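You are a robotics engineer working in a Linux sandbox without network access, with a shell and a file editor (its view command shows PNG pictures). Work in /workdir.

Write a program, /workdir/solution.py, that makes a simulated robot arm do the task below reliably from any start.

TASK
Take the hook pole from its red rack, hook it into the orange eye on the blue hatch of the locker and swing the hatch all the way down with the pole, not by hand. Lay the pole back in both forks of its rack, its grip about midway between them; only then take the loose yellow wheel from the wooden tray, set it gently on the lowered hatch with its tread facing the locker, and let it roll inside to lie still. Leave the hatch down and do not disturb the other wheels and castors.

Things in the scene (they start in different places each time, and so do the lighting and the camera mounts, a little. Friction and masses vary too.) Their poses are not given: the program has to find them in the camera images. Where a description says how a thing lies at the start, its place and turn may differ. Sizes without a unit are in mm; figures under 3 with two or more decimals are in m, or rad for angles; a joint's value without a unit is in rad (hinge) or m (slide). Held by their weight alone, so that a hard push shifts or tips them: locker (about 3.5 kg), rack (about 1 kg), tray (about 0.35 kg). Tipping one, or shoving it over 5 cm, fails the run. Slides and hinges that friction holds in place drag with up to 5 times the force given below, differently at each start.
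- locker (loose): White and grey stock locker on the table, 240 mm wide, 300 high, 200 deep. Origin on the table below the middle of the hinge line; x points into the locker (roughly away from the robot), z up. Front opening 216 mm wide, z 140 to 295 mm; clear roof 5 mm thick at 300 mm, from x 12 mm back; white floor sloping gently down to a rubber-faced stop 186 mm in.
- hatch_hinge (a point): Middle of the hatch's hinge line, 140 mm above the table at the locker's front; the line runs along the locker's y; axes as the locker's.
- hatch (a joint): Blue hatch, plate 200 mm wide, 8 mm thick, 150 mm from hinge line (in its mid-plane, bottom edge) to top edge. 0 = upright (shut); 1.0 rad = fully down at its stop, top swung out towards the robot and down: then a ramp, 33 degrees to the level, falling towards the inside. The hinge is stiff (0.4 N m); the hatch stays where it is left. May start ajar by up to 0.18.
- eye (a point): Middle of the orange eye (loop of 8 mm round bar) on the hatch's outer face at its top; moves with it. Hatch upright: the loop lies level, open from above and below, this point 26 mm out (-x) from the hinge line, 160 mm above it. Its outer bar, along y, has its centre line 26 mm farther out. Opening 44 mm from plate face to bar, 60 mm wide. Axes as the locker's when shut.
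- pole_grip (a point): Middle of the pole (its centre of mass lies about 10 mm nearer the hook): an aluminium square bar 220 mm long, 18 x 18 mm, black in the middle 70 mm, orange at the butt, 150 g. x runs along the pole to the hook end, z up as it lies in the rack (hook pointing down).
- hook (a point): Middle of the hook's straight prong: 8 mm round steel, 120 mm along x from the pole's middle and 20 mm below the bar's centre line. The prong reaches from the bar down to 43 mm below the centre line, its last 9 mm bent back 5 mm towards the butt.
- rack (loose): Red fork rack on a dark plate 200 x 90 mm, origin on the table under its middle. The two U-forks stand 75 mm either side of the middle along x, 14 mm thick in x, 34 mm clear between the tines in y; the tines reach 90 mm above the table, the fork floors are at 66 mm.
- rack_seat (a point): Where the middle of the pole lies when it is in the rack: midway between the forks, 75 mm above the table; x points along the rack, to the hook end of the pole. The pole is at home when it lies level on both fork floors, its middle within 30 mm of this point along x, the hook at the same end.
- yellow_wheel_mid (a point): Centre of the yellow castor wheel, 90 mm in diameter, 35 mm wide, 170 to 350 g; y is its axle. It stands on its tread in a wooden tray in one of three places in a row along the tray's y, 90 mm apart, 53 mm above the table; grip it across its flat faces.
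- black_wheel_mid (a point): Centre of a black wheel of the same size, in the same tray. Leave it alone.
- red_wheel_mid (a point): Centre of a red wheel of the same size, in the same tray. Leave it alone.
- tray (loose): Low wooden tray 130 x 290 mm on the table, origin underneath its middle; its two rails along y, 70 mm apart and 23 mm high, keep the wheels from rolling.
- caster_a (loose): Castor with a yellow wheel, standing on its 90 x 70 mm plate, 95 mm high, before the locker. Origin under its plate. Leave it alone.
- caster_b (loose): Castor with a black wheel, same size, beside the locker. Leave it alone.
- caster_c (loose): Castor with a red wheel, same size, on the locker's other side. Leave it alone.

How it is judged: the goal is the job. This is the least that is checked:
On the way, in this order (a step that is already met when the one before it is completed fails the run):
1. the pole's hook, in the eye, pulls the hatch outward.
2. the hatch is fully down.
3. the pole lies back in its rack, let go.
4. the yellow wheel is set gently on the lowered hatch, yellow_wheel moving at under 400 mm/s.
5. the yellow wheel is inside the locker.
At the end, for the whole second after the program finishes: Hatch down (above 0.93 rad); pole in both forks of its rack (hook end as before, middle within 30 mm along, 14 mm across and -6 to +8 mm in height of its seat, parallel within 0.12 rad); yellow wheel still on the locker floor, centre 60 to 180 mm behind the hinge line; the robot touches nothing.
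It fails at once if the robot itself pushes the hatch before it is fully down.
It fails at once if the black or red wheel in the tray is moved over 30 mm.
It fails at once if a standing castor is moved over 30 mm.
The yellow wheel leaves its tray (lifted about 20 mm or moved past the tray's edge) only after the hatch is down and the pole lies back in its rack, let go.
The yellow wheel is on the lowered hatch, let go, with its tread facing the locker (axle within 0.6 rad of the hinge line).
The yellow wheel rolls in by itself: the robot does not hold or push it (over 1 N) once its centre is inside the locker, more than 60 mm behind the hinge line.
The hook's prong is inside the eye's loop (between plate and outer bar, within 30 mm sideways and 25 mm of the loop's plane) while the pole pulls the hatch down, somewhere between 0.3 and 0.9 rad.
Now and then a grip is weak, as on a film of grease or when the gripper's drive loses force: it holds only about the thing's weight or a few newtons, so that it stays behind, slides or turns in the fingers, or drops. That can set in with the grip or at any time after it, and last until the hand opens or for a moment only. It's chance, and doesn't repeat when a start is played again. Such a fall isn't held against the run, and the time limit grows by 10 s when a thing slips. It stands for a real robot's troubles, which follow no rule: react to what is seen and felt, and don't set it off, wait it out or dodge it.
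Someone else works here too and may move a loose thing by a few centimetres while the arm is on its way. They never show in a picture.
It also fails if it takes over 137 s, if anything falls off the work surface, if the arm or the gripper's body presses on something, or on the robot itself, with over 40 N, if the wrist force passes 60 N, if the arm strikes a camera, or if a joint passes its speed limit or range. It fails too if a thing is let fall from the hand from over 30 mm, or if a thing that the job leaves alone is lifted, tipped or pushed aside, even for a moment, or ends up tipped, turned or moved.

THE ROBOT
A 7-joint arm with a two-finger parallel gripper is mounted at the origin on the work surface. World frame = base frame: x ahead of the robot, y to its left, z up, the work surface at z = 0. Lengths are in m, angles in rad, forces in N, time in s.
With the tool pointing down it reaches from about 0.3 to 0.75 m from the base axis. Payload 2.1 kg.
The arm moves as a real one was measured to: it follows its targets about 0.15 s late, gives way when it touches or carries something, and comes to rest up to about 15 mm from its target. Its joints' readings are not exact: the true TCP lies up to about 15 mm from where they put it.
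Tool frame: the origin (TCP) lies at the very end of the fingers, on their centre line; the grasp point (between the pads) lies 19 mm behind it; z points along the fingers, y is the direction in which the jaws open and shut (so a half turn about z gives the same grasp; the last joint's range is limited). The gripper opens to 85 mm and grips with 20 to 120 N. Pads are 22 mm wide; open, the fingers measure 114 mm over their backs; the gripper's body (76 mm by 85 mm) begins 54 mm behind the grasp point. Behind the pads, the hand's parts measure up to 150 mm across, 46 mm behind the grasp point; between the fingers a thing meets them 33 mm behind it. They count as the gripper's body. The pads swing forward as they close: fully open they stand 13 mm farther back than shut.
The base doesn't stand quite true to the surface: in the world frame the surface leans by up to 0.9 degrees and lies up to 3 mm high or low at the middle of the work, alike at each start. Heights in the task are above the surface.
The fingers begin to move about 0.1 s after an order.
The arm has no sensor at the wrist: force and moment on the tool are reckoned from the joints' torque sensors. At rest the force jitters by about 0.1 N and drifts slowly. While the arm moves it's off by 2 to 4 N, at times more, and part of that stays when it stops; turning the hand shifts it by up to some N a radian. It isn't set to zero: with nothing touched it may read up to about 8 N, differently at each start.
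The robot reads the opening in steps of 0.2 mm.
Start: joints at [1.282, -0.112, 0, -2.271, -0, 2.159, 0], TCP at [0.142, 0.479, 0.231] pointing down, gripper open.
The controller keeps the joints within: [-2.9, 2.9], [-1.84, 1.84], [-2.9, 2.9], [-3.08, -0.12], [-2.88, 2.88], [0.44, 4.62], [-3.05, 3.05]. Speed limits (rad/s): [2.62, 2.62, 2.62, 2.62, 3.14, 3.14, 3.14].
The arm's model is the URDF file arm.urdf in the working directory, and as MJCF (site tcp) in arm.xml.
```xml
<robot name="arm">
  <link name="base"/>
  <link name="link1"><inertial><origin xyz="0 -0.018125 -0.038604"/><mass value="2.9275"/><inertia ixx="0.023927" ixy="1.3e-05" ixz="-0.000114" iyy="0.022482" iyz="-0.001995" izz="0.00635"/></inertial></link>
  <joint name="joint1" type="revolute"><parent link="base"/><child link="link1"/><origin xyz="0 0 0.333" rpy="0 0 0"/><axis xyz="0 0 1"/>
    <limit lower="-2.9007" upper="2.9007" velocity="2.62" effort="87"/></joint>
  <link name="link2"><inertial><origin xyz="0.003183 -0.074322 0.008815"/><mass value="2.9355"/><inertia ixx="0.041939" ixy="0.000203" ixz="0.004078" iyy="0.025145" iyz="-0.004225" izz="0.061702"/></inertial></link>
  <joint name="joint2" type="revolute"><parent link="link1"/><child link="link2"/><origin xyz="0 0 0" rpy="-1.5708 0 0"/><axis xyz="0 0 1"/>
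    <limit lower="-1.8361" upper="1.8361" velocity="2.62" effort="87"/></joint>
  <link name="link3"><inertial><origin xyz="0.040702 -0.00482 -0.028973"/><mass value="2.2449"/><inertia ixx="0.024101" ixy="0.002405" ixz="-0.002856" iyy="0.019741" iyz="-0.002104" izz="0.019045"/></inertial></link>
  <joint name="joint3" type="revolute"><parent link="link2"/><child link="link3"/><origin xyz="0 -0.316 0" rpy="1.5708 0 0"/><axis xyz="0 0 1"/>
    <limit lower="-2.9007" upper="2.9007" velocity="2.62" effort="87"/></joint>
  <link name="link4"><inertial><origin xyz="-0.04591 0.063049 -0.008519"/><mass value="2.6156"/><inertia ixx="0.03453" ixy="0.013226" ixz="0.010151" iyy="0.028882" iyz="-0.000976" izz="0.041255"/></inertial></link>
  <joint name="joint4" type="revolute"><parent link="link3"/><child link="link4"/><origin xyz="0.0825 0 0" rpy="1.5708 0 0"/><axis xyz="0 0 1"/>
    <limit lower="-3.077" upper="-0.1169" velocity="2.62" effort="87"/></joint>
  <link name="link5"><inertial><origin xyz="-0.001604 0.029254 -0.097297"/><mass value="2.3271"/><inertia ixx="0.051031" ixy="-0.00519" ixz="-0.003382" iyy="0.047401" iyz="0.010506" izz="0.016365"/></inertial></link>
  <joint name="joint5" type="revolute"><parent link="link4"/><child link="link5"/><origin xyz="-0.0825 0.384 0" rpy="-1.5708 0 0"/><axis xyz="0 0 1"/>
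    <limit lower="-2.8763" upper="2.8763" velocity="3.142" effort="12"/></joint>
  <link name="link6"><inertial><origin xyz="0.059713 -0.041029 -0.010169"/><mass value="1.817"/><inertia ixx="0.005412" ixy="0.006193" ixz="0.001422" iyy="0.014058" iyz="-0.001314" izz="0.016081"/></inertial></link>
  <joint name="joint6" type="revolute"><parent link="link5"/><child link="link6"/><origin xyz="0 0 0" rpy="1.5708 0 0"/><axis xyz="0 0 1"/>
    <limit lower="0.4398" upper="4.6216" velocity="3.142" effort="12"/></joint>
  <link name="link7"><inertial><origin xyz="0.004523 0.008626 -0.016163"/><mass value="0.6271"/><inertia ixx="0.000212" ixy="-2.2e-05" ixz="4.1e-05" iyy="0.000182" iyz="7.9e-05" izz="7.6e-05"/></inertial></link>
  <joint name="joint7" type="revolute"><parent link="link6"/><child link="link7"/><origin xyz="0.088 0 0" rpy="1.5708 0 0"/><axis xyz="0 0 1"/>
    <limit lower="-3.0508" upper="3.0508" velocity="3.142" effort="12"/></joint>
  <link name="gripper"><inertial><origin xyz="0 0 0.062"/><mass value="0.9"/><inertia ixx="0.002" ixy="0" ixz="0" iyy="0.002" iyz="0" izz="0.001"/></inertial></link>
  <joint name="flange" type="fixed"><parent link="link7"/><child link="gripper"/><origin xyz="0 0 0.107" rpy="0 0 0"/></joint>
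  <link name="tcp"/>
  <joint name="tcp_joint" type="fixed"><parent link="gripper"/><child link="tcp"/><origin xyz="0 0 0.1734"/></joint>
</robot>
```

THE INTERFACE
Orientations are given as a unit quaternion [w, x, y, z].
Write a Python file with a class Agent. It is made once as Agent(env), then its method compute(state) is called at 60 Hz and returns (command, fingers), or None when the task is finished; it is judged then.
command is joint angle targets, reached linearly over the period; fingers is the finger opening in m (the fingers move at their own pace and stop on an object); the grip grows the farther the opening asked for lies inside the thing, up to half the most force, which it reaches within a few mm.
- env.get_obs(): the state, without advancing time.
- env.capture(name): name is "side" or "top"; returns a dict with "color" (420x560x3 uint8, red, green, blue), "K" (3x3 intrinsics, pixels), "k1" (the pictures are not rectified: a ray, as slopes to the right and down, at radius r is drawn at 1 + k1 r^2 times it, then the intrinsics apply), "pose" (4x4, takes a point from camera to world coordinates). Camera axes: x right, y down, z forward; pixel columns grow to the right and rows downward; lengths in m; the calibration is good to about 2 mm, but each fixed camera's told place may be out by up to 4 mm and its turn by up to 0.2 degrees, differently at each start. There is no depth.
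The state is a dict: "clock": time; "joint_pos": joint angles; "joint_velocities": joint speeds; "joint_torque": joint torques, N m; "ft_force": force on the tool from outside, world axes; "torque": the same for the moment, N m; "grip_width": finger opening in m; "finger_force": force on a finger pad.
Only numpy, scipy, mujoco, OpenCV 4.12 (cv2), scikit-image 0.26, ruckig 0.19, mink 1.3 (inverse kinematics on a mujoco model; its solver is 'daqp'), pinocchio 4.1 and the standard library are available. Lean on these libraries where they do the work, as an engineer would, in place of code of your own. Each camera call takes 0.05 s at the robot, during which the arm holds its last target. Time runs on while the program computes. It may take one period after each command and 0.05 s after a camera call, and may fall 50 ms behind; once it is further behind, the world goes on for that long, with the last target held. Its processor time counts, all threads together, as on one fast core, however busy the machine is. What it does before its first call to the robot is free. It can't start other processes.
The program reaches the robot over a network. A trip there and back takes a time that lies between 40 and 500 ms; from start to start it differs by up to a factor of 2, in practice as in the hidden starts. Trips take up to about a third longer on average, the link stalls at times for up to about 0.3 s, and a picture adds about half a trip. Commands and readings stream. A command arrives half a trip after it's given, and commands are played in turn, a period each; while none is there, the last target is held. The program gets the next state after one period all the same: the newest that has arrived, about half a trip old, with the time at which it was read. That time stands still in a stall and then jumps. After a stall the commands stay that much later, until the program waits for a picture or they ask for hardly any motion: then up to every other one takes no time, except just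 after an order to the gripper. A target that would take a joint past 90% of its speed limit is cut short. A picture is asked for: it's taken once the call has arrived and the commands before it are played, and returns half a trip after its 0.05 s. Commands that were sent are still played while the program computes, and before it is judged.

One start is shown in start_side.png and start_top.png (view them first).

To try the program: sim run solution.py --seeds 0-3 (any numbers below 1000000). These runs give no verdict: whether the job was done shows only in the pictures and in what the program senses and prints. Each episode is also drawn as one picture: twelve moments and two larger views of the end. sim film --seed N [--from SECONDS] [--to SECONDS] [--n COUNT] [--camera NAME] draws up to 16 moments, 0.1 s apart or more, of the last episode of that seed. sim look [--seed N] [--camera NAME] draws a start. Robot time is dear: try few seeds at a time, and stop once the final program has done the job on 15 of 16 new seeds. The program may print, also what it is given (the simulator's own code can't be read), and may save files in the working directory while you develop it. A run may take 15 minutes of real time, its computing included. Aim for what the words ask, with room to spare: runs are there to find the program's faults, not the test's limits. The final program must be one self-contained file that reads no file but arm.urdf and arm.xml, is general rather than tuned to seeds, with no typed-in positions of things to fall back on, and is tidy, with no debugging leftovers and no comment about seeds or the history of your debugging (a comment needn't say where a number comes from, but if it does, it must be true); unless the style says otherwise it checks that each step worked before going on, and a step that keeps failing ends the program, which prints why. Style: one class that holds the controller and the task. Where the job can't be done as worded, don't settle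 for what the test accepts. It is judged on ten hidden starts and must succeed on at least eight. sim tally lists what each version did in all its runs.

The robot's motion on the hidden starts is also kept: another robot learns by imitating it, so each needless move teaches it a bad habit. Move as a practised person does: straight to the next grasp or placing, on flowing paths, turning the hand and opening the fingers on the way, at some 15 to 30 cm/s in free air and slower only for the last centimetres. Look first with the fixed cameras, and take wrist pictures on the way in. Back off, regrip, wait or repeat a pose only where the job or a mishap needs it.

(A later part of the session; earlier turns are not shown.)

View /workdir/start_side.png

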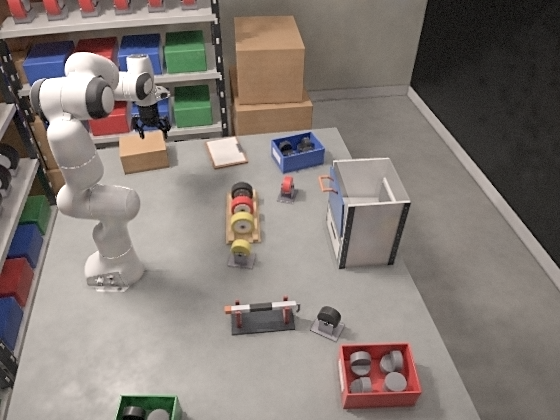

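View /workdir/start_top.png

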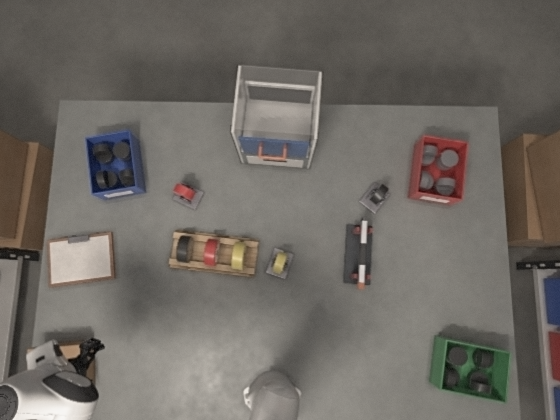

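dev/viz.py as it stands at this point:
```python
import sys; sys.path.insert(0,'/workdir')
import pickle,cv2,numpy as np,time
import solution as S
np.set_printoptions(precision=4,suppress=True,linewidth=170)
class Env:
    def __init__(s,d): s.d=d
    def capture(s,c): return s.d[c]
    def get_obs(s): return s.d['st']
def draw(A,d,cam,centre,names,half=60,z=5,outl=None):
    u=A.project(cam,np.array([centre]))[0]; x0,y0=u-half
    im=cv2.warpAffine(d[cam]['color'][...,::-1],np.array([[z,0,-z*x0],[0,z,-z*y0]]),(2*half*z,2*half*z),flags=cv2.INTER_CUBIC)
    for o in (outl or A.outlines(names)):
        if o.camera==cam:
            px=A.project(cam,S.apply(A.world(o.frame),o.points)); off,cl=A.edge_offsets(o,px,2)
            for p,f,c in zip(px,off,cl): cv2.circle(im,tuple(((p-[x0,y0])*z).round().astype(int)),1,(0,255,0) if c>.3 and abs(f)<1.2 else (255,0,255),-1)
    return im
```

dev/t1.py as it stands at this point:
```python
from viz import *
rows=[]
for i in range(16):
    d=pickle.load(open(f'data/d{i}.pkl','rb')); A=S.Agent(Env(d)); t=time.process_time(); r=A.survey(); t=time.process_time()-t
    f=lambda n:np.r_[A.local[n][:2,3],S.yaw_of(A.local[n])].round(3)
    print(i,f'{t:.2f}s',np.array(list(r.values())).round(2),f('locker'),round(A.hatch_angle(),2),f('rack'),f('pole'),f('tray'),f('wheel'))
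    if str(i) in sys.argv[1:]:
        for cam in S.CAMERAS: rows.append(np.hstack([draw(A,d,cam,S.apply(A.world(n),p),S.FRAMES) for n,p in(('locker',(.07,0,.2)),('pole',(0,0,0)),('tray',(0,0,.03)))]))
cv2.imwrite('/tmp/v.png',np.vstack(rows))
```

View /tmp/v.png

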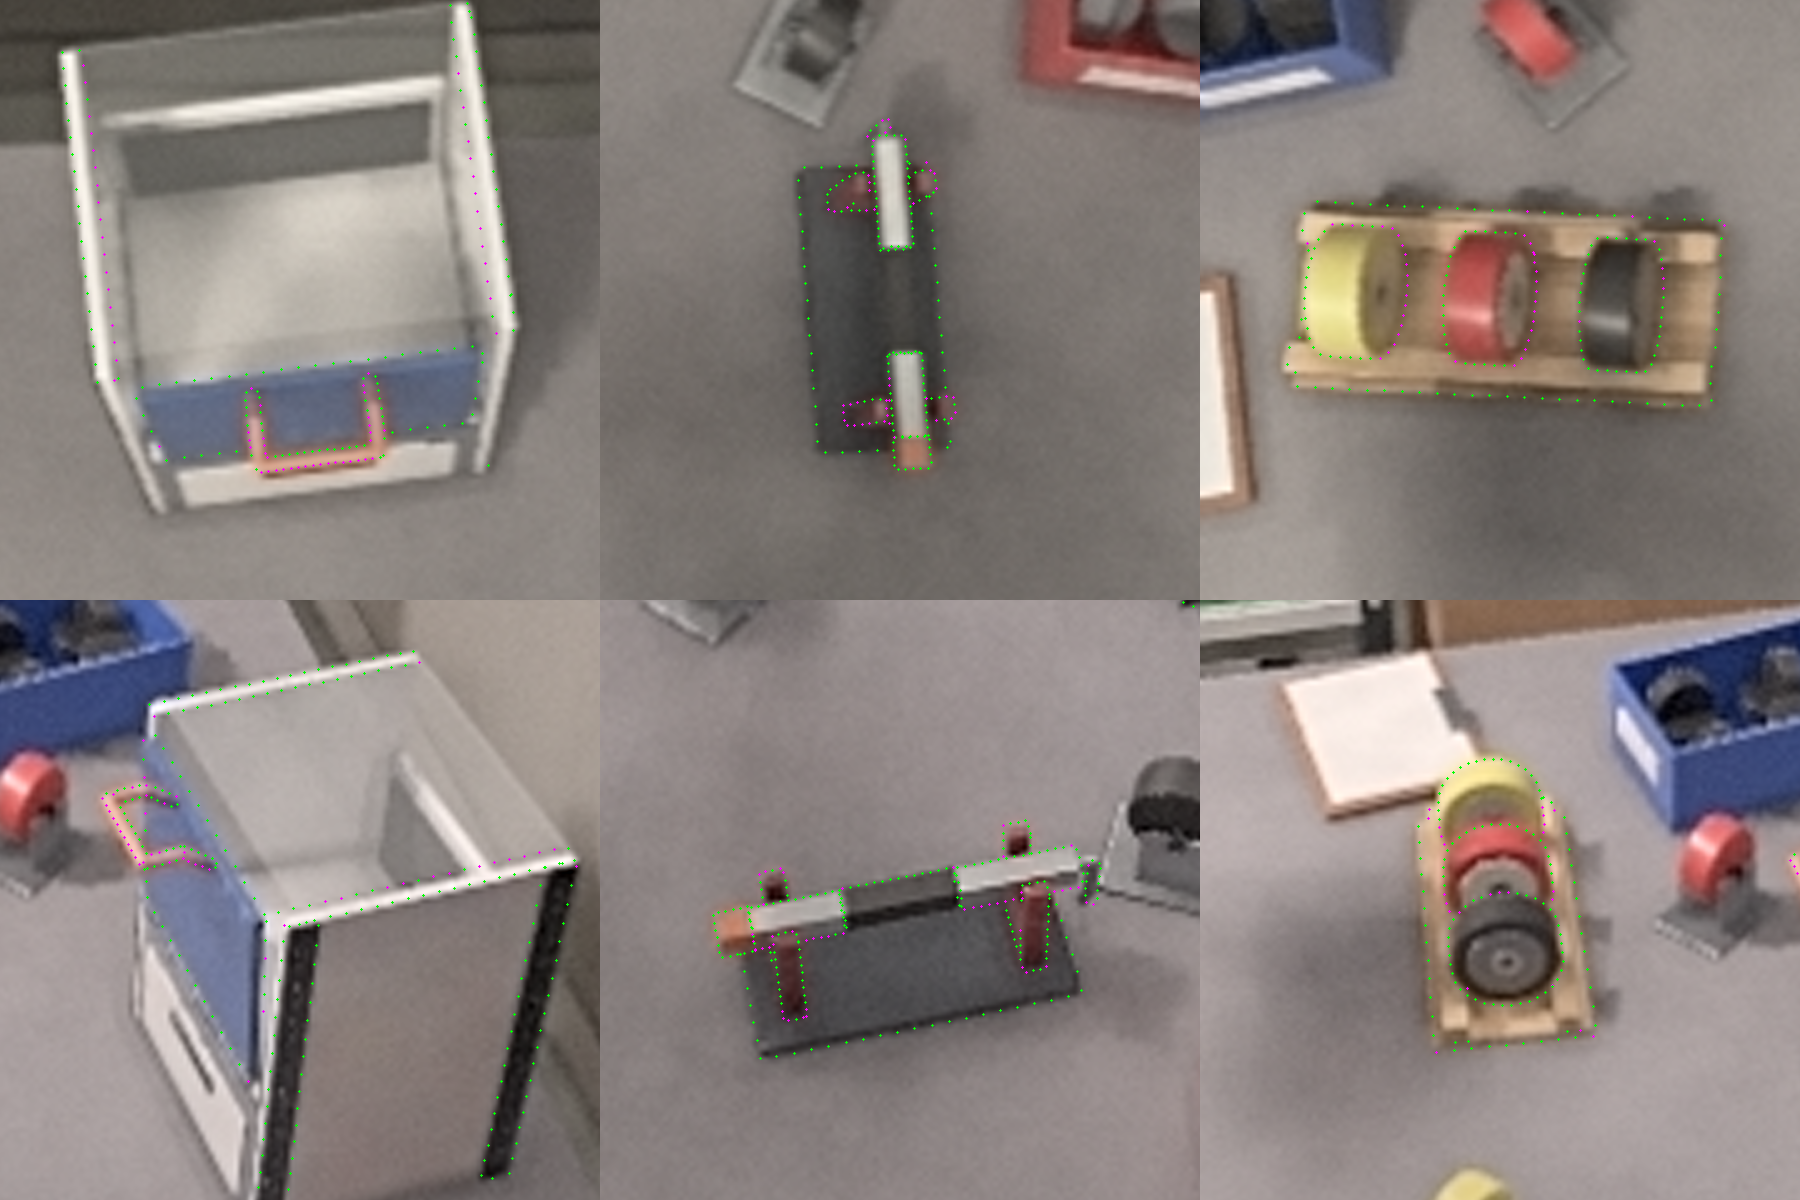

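```bash
cd /workdir; cat > dev/t2.py <<'E'
from viz import *
from collections import defaultdict
S.FRAMES=S.FRAMES; n=S.STATE_SIZE; S.STATE['surface']=slice(n,n+6); S.STATE_SIZE=n+6
R=defaultdict(list); sur=[]; cams=[]
for i in range(16):
    d=pickle.load(open(f'data/d{i}.pkl','rb')); A=S.Agent(Env(d)); A.loosen('surface',[0,0,.01,.02,.02,0]); A.survey(); A.fit(S.FRAMES[2:])
    T=A.local['surface']; sur.append(np.r_[S.apply(T,(.5,0,0))[2],T[2,3],S.turn_of(T)])
    cams.append(np.concatenate([np.r_[(B:=S.between(d[c]['pose'],A.local[c]))[:3,3],S.turn_of(B)] for c in S.CAMERAS]))
    for o in A.outlines(S.FRAMES[2:]):
        W=A.world(o.frame); P=S.apply(W,o.points); off,cl=A.edge_offsets(o,A.project(o.camera,P),2.5)
        k=[j for j,p in enumerate(A.thing_parts) if p.frame==o.frame and p.colour==o.colour and (o.points@p.planes[:,:3].T+p.planes[:,3]).max()<1e-5][0]
        dirs=np.round(np.arctan2(o.normals[:,1],o.normals[:,0])/(np.pi/2)).astype(int)%4
        for f,c,dd in zip(off,cl,dirs):
            if c>.3: R[k,o.frame,o.colour,o.camera,dd].append(f)
print(np.mean(sur,0),np.std(sur,0)); print(np.mean(cams,0),np.std(cams,0))
for k in sorted({k[:4] for k in R}):
    print(k,A.thing_parts[k[0]].corners.mean(0).round(3),' '.join(f"{'RDLU'[j]} {np.median(R[k+(j,)]):5.2f}({len(R[k+(j,)]):3d})" if len(R[k+(j,)])>15 else ' '*12 for j in (2,0,3,1)))
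E
OMP_NUM_THREADS=1 python dev/t2.py
```

```text
[ 0.0031  0.0067  0.0088  0.0073 -0.    ] [0.002  0.0026 0.0027 0.0022 0.    ]
[ 0.0008 -0.0001  0.0009 -0.0005 -0.0003 -0.0001 -0.0002 -0.0008  0.0003  0.      0.0007 -0.0004] [0.0009 0.0009 0.001  0.0007 0.0008 0.001  0.0009 0.0008 0.001  0.0011 0.0012 0.0007]
(1, 'hatch', 'blue', 'side') [0.    0.    0.075] L  0.22(112) R  0.41(192)                          
(1, 'hatch', 'blue', 'top') [0.    0.    0.075] L -0.21( 30) R -0.17( 30) U  0.15(307) D  0.12( 96)
(2, 'hatch', 'orange', 'side') [-0.052  0.     0.16 ] L  1.42(137) R  0.74(120) U  0.84( 17) D  0.08( 16)
(2, 'hatch', 'orange', 'top') [-0.052  0.     0.16 ] L  0.88( 18) R  0.94( 18) U  0.68(227) D  1.34(275)
(3, 'rack', 'dark', 'side') [-0.     0.     0.004] L -0.02( 86) R -0.17( 83) U -0.20( 55) D -0.10(257)
(3, 'rack', 'dark', 'top') [-0.     0.     0.004] L  0.07(229) R  0.11(253) U  0.01( 82) D  0.17( 88)
(4, 'pole', 'orange', 'side') [-0.1  0.   0. ] L -0.41( 76) R -0.27( 52) U  0.05( 64) D -0.79( 63)
(4, 'pole', 'orange', 'top') [-0.1  0.   0. ] L -0.17( 64) R  0.05( 64) U -0.34( 70) D -0.26( 79)
(5, 'pole', 'white', 'side') [-0.063  0.     0.   ] L -0.13( 37) R  0.06( 73) U -0.20(128) D -0.10( 80)
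(5, 'pole', 'white', 'top') [-0.063  0.     0.   ] L -0.45(179) R -0.48(183) U  0.11( 71) D -0.05( 64)
(6, 'pole', 'dark', 'side') [0. 0. 0.] L -0.34( 66) R -0.20( 74) U -0.22(197) D -0.38( 58)
(6, 'pole', 'dark', 'top') [0. 0. 0.]                           U -0.17( 66) D -0.29( 67)
(7, 'pole', 'white', 'side') [0.072 0.    0.   ] L -0.01( 57) R -0.15( 65) U -0.16(184) D -0.16( 91)
(7, 'pole', 'white', 'top') [0.072 0.    0.   ] L -0.44(238) R -0.70(237) U -0.36( 70) D -0.14( 65)
(8, 'pole', 'dark', 'side') [ 0.12  -0.    -0.022] L  0.51( 82) R -0.23( 80) U -0.48( 17) D -0.77( 19)
(8, 'pole', 'dark', 'top') [ 0.12  -0.    -0.022] L  0.11( 20) R  0.01( 18) U  0.16( 30) D  1.28( 17)
(9, 'tray', 'wood', 'side') [0.    0.    0.004] L  0.09(294) R  0.05(272)              D -0.29(158)
(9, 'tray', 'wood', 'top') [0.    0.    0.004] L  0.08(100) R  0.30( 96) U -0.08(373) D -0.04(371)
(11, 'locker', 'white', 'side') [ 0.1   -0.114  0.299]                           U -0.68(274) D -0.03(299)
(11, 'locker', 'white', 'top') [ 0.1   -0.114  0.299] L -1.11(287) R -0.13(306) U -0.11( 18) D -0.21( 17)
(12, 'locker', 'dark', 'side') [ 0.011 -0.121  0.149] L -0.10(288) R -0.30(289) U -0.07( 32) D -0.12( 32)
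(12, 'locker', 'dark', 'top') [ 0.011 -0.121  0.149] L -0.09( 99) R  0.00( 26)                          
(13, 'hatch', 'orange', 'side') [-0.039 -0.034  0.16 ] L  2.04( 17)              U  1.44( 75) D  0.74( 88)
(13, 'hatch', 'orange', 'top') [-0.039 -0.034  0.16 ] L  1.19( 81) R  1.01( 95)                          
(14, 'hatch', 'orange', 'side') [-0.016 -0.034  0.152]              R -0.86( 22) U  0.86( 82) D  0.95( 73)
(14, 'hatch', 'orange', 'top') [-0.016 -0.034  0.152] L  1.06( 70) R  0.83( 73) U -1.29( 24)             
(15, 'tray', 'wood', 'side') [-0.045  0.     0.016]              R  1.34( 48)              D  0.77( 30)
(15, 'tray', 'wood', 'top') [-0.045  0.     0.016] L  0.07( 29) R  0.06( 27)                          
(16, 'rack', 'red', 'side') [-0.075  0.     0.037] L -0.70( 26)                                       
(16, 'rack', 'red', 'top') [-0.075  0.     0.037]                           U -0.08( 17)             
(17, 'rack', 'red', 'side') [-0.075 -0.022  0.049] L  0.17(111) R  0.23(121) U  0.61( 34)             
(17, 'rack', 'red', 'top') [-0.075 -0.022  0.049] L  1.60( 16) R -0.10( 21) U  0.31( 35) D -0.02( 33)
(18, 'rack', 'red', 'side') [-0.075  0.022  0.049] L -0.23( 23) R -0.02( 32) U -0.30( 22)             
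(18, 'rack', 'red', 'top') [-0.075  0.022  0.049] L -0.41( 20) R  1.77( 19) U  0.26( 36) D  0.22( 33)
(20, 'locker', 'white', 'side') [0.1   0.114 0.299]                           U  0.11(313) D -0.41(259)
(20, 'locker', 'white', 'top') [0.1   0.114 0.299] L  0.01(306) R -1.40(298) U -0.26( 20) D  0.40( 17)
(21, 'locker', 'dark', 'side') [ 0.189 -0.121  0.149] L -0.19(289) R  0.09(289) U -0.11( 32) D  0.06( 31)
(21, 'locker', 'dark', 'top') [ 0.189 -0.121  0.149] L  0.02( 41) R  0.59( 35)                          
(22, 'hatch', 'orange', 'side') [-0.039  0.034  0.16 ]                           U  1.23( 76) D  0.95( 65)
(22, 'hatch', 'orange', 'top') [-0.039  0.034  0.16 ] L  1.01( 85) R  1.17( 82)                          
(23, 'hatch', 'orange', 'side') [-0.016  0.034  0.152]              R -0.80( 18) U  0.93( 76) D  1.13( 66)
(23, 'hatch', 'orange', 'top') [-0.016  0.034  0.152] L  0.96( 70) R  0.95( 76) U -1.19( 22)             
(24, 'tray', 'wood', 'side') [0.045 0.    0.016]                           U -0.10( 16) D  0.76( 30)
(24, 'tray', 'wood', 'top') [0.045 0.    0.016] L -0.04( 23) R  0.30( 29)                          
(25, 'rack', 'red', 'side') [0.075 0.    0.037] L -0.56( 45)                                       
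(25, 'rack', 'red', 'top') [0.075 0.    0.037]                                        D -0.52( 23)
(26, 'rack', 'red', 'side') [ 0.075 -0.022  0.049] L  0.52(114) R  0.12(136) U  0.55( 33) D -0.81( 19)
(26, 'rack', 'red', 'top') [ 0.075 -0.022  0.049] L  1.39( 22) R -0.04( 24) U  0.17( 50) D  0.04( 37)
(27, 'rack', 'red', 'side') [0.075 0.022 0.049] L -0.24( 34) R  0.00( 32) U -0.12( 21)             
(27, 'rack', 'red', 'top') [0.075 0.022 0.049] L -0.41( 34) R  1.57( 19) U  0.17( 54) D  0.13( 38)
(28, 'wheel', 'yellow', 'side') [ 0.  0. -0.] L -0.20( 92) R -0.30( 68) U -0.01(173)             
(28, 'wheel', 'yellow', 'top') [ 0.  0. -0.] L -0.22(130) R -0.11(135) U -0.46( 75) D -0.57( 72)
(29, 'red wheel', 'red', 'side') [ 0.  0. -0.] L -0.33(122) R -0.29( 99) U -0.15(172)             
(29, 'red wheel', 'red', 'top') [ 0.  0. -0.] L -0.27(144) R -0.30(126) U -0.72( 83) D -0.95( 86)
(30, 'black wheel', 'dark', 'side') [ 0.  0. -0.] L -0.48(145) R -0.55(136) U -0.23(152) D -0.31(107)
(30, 'black wheel', 'dark', 'top') [ 0.  0. -0.] L -0.16(143) R -0.03(177) U -0.40( 93) D -0.48(100)
```

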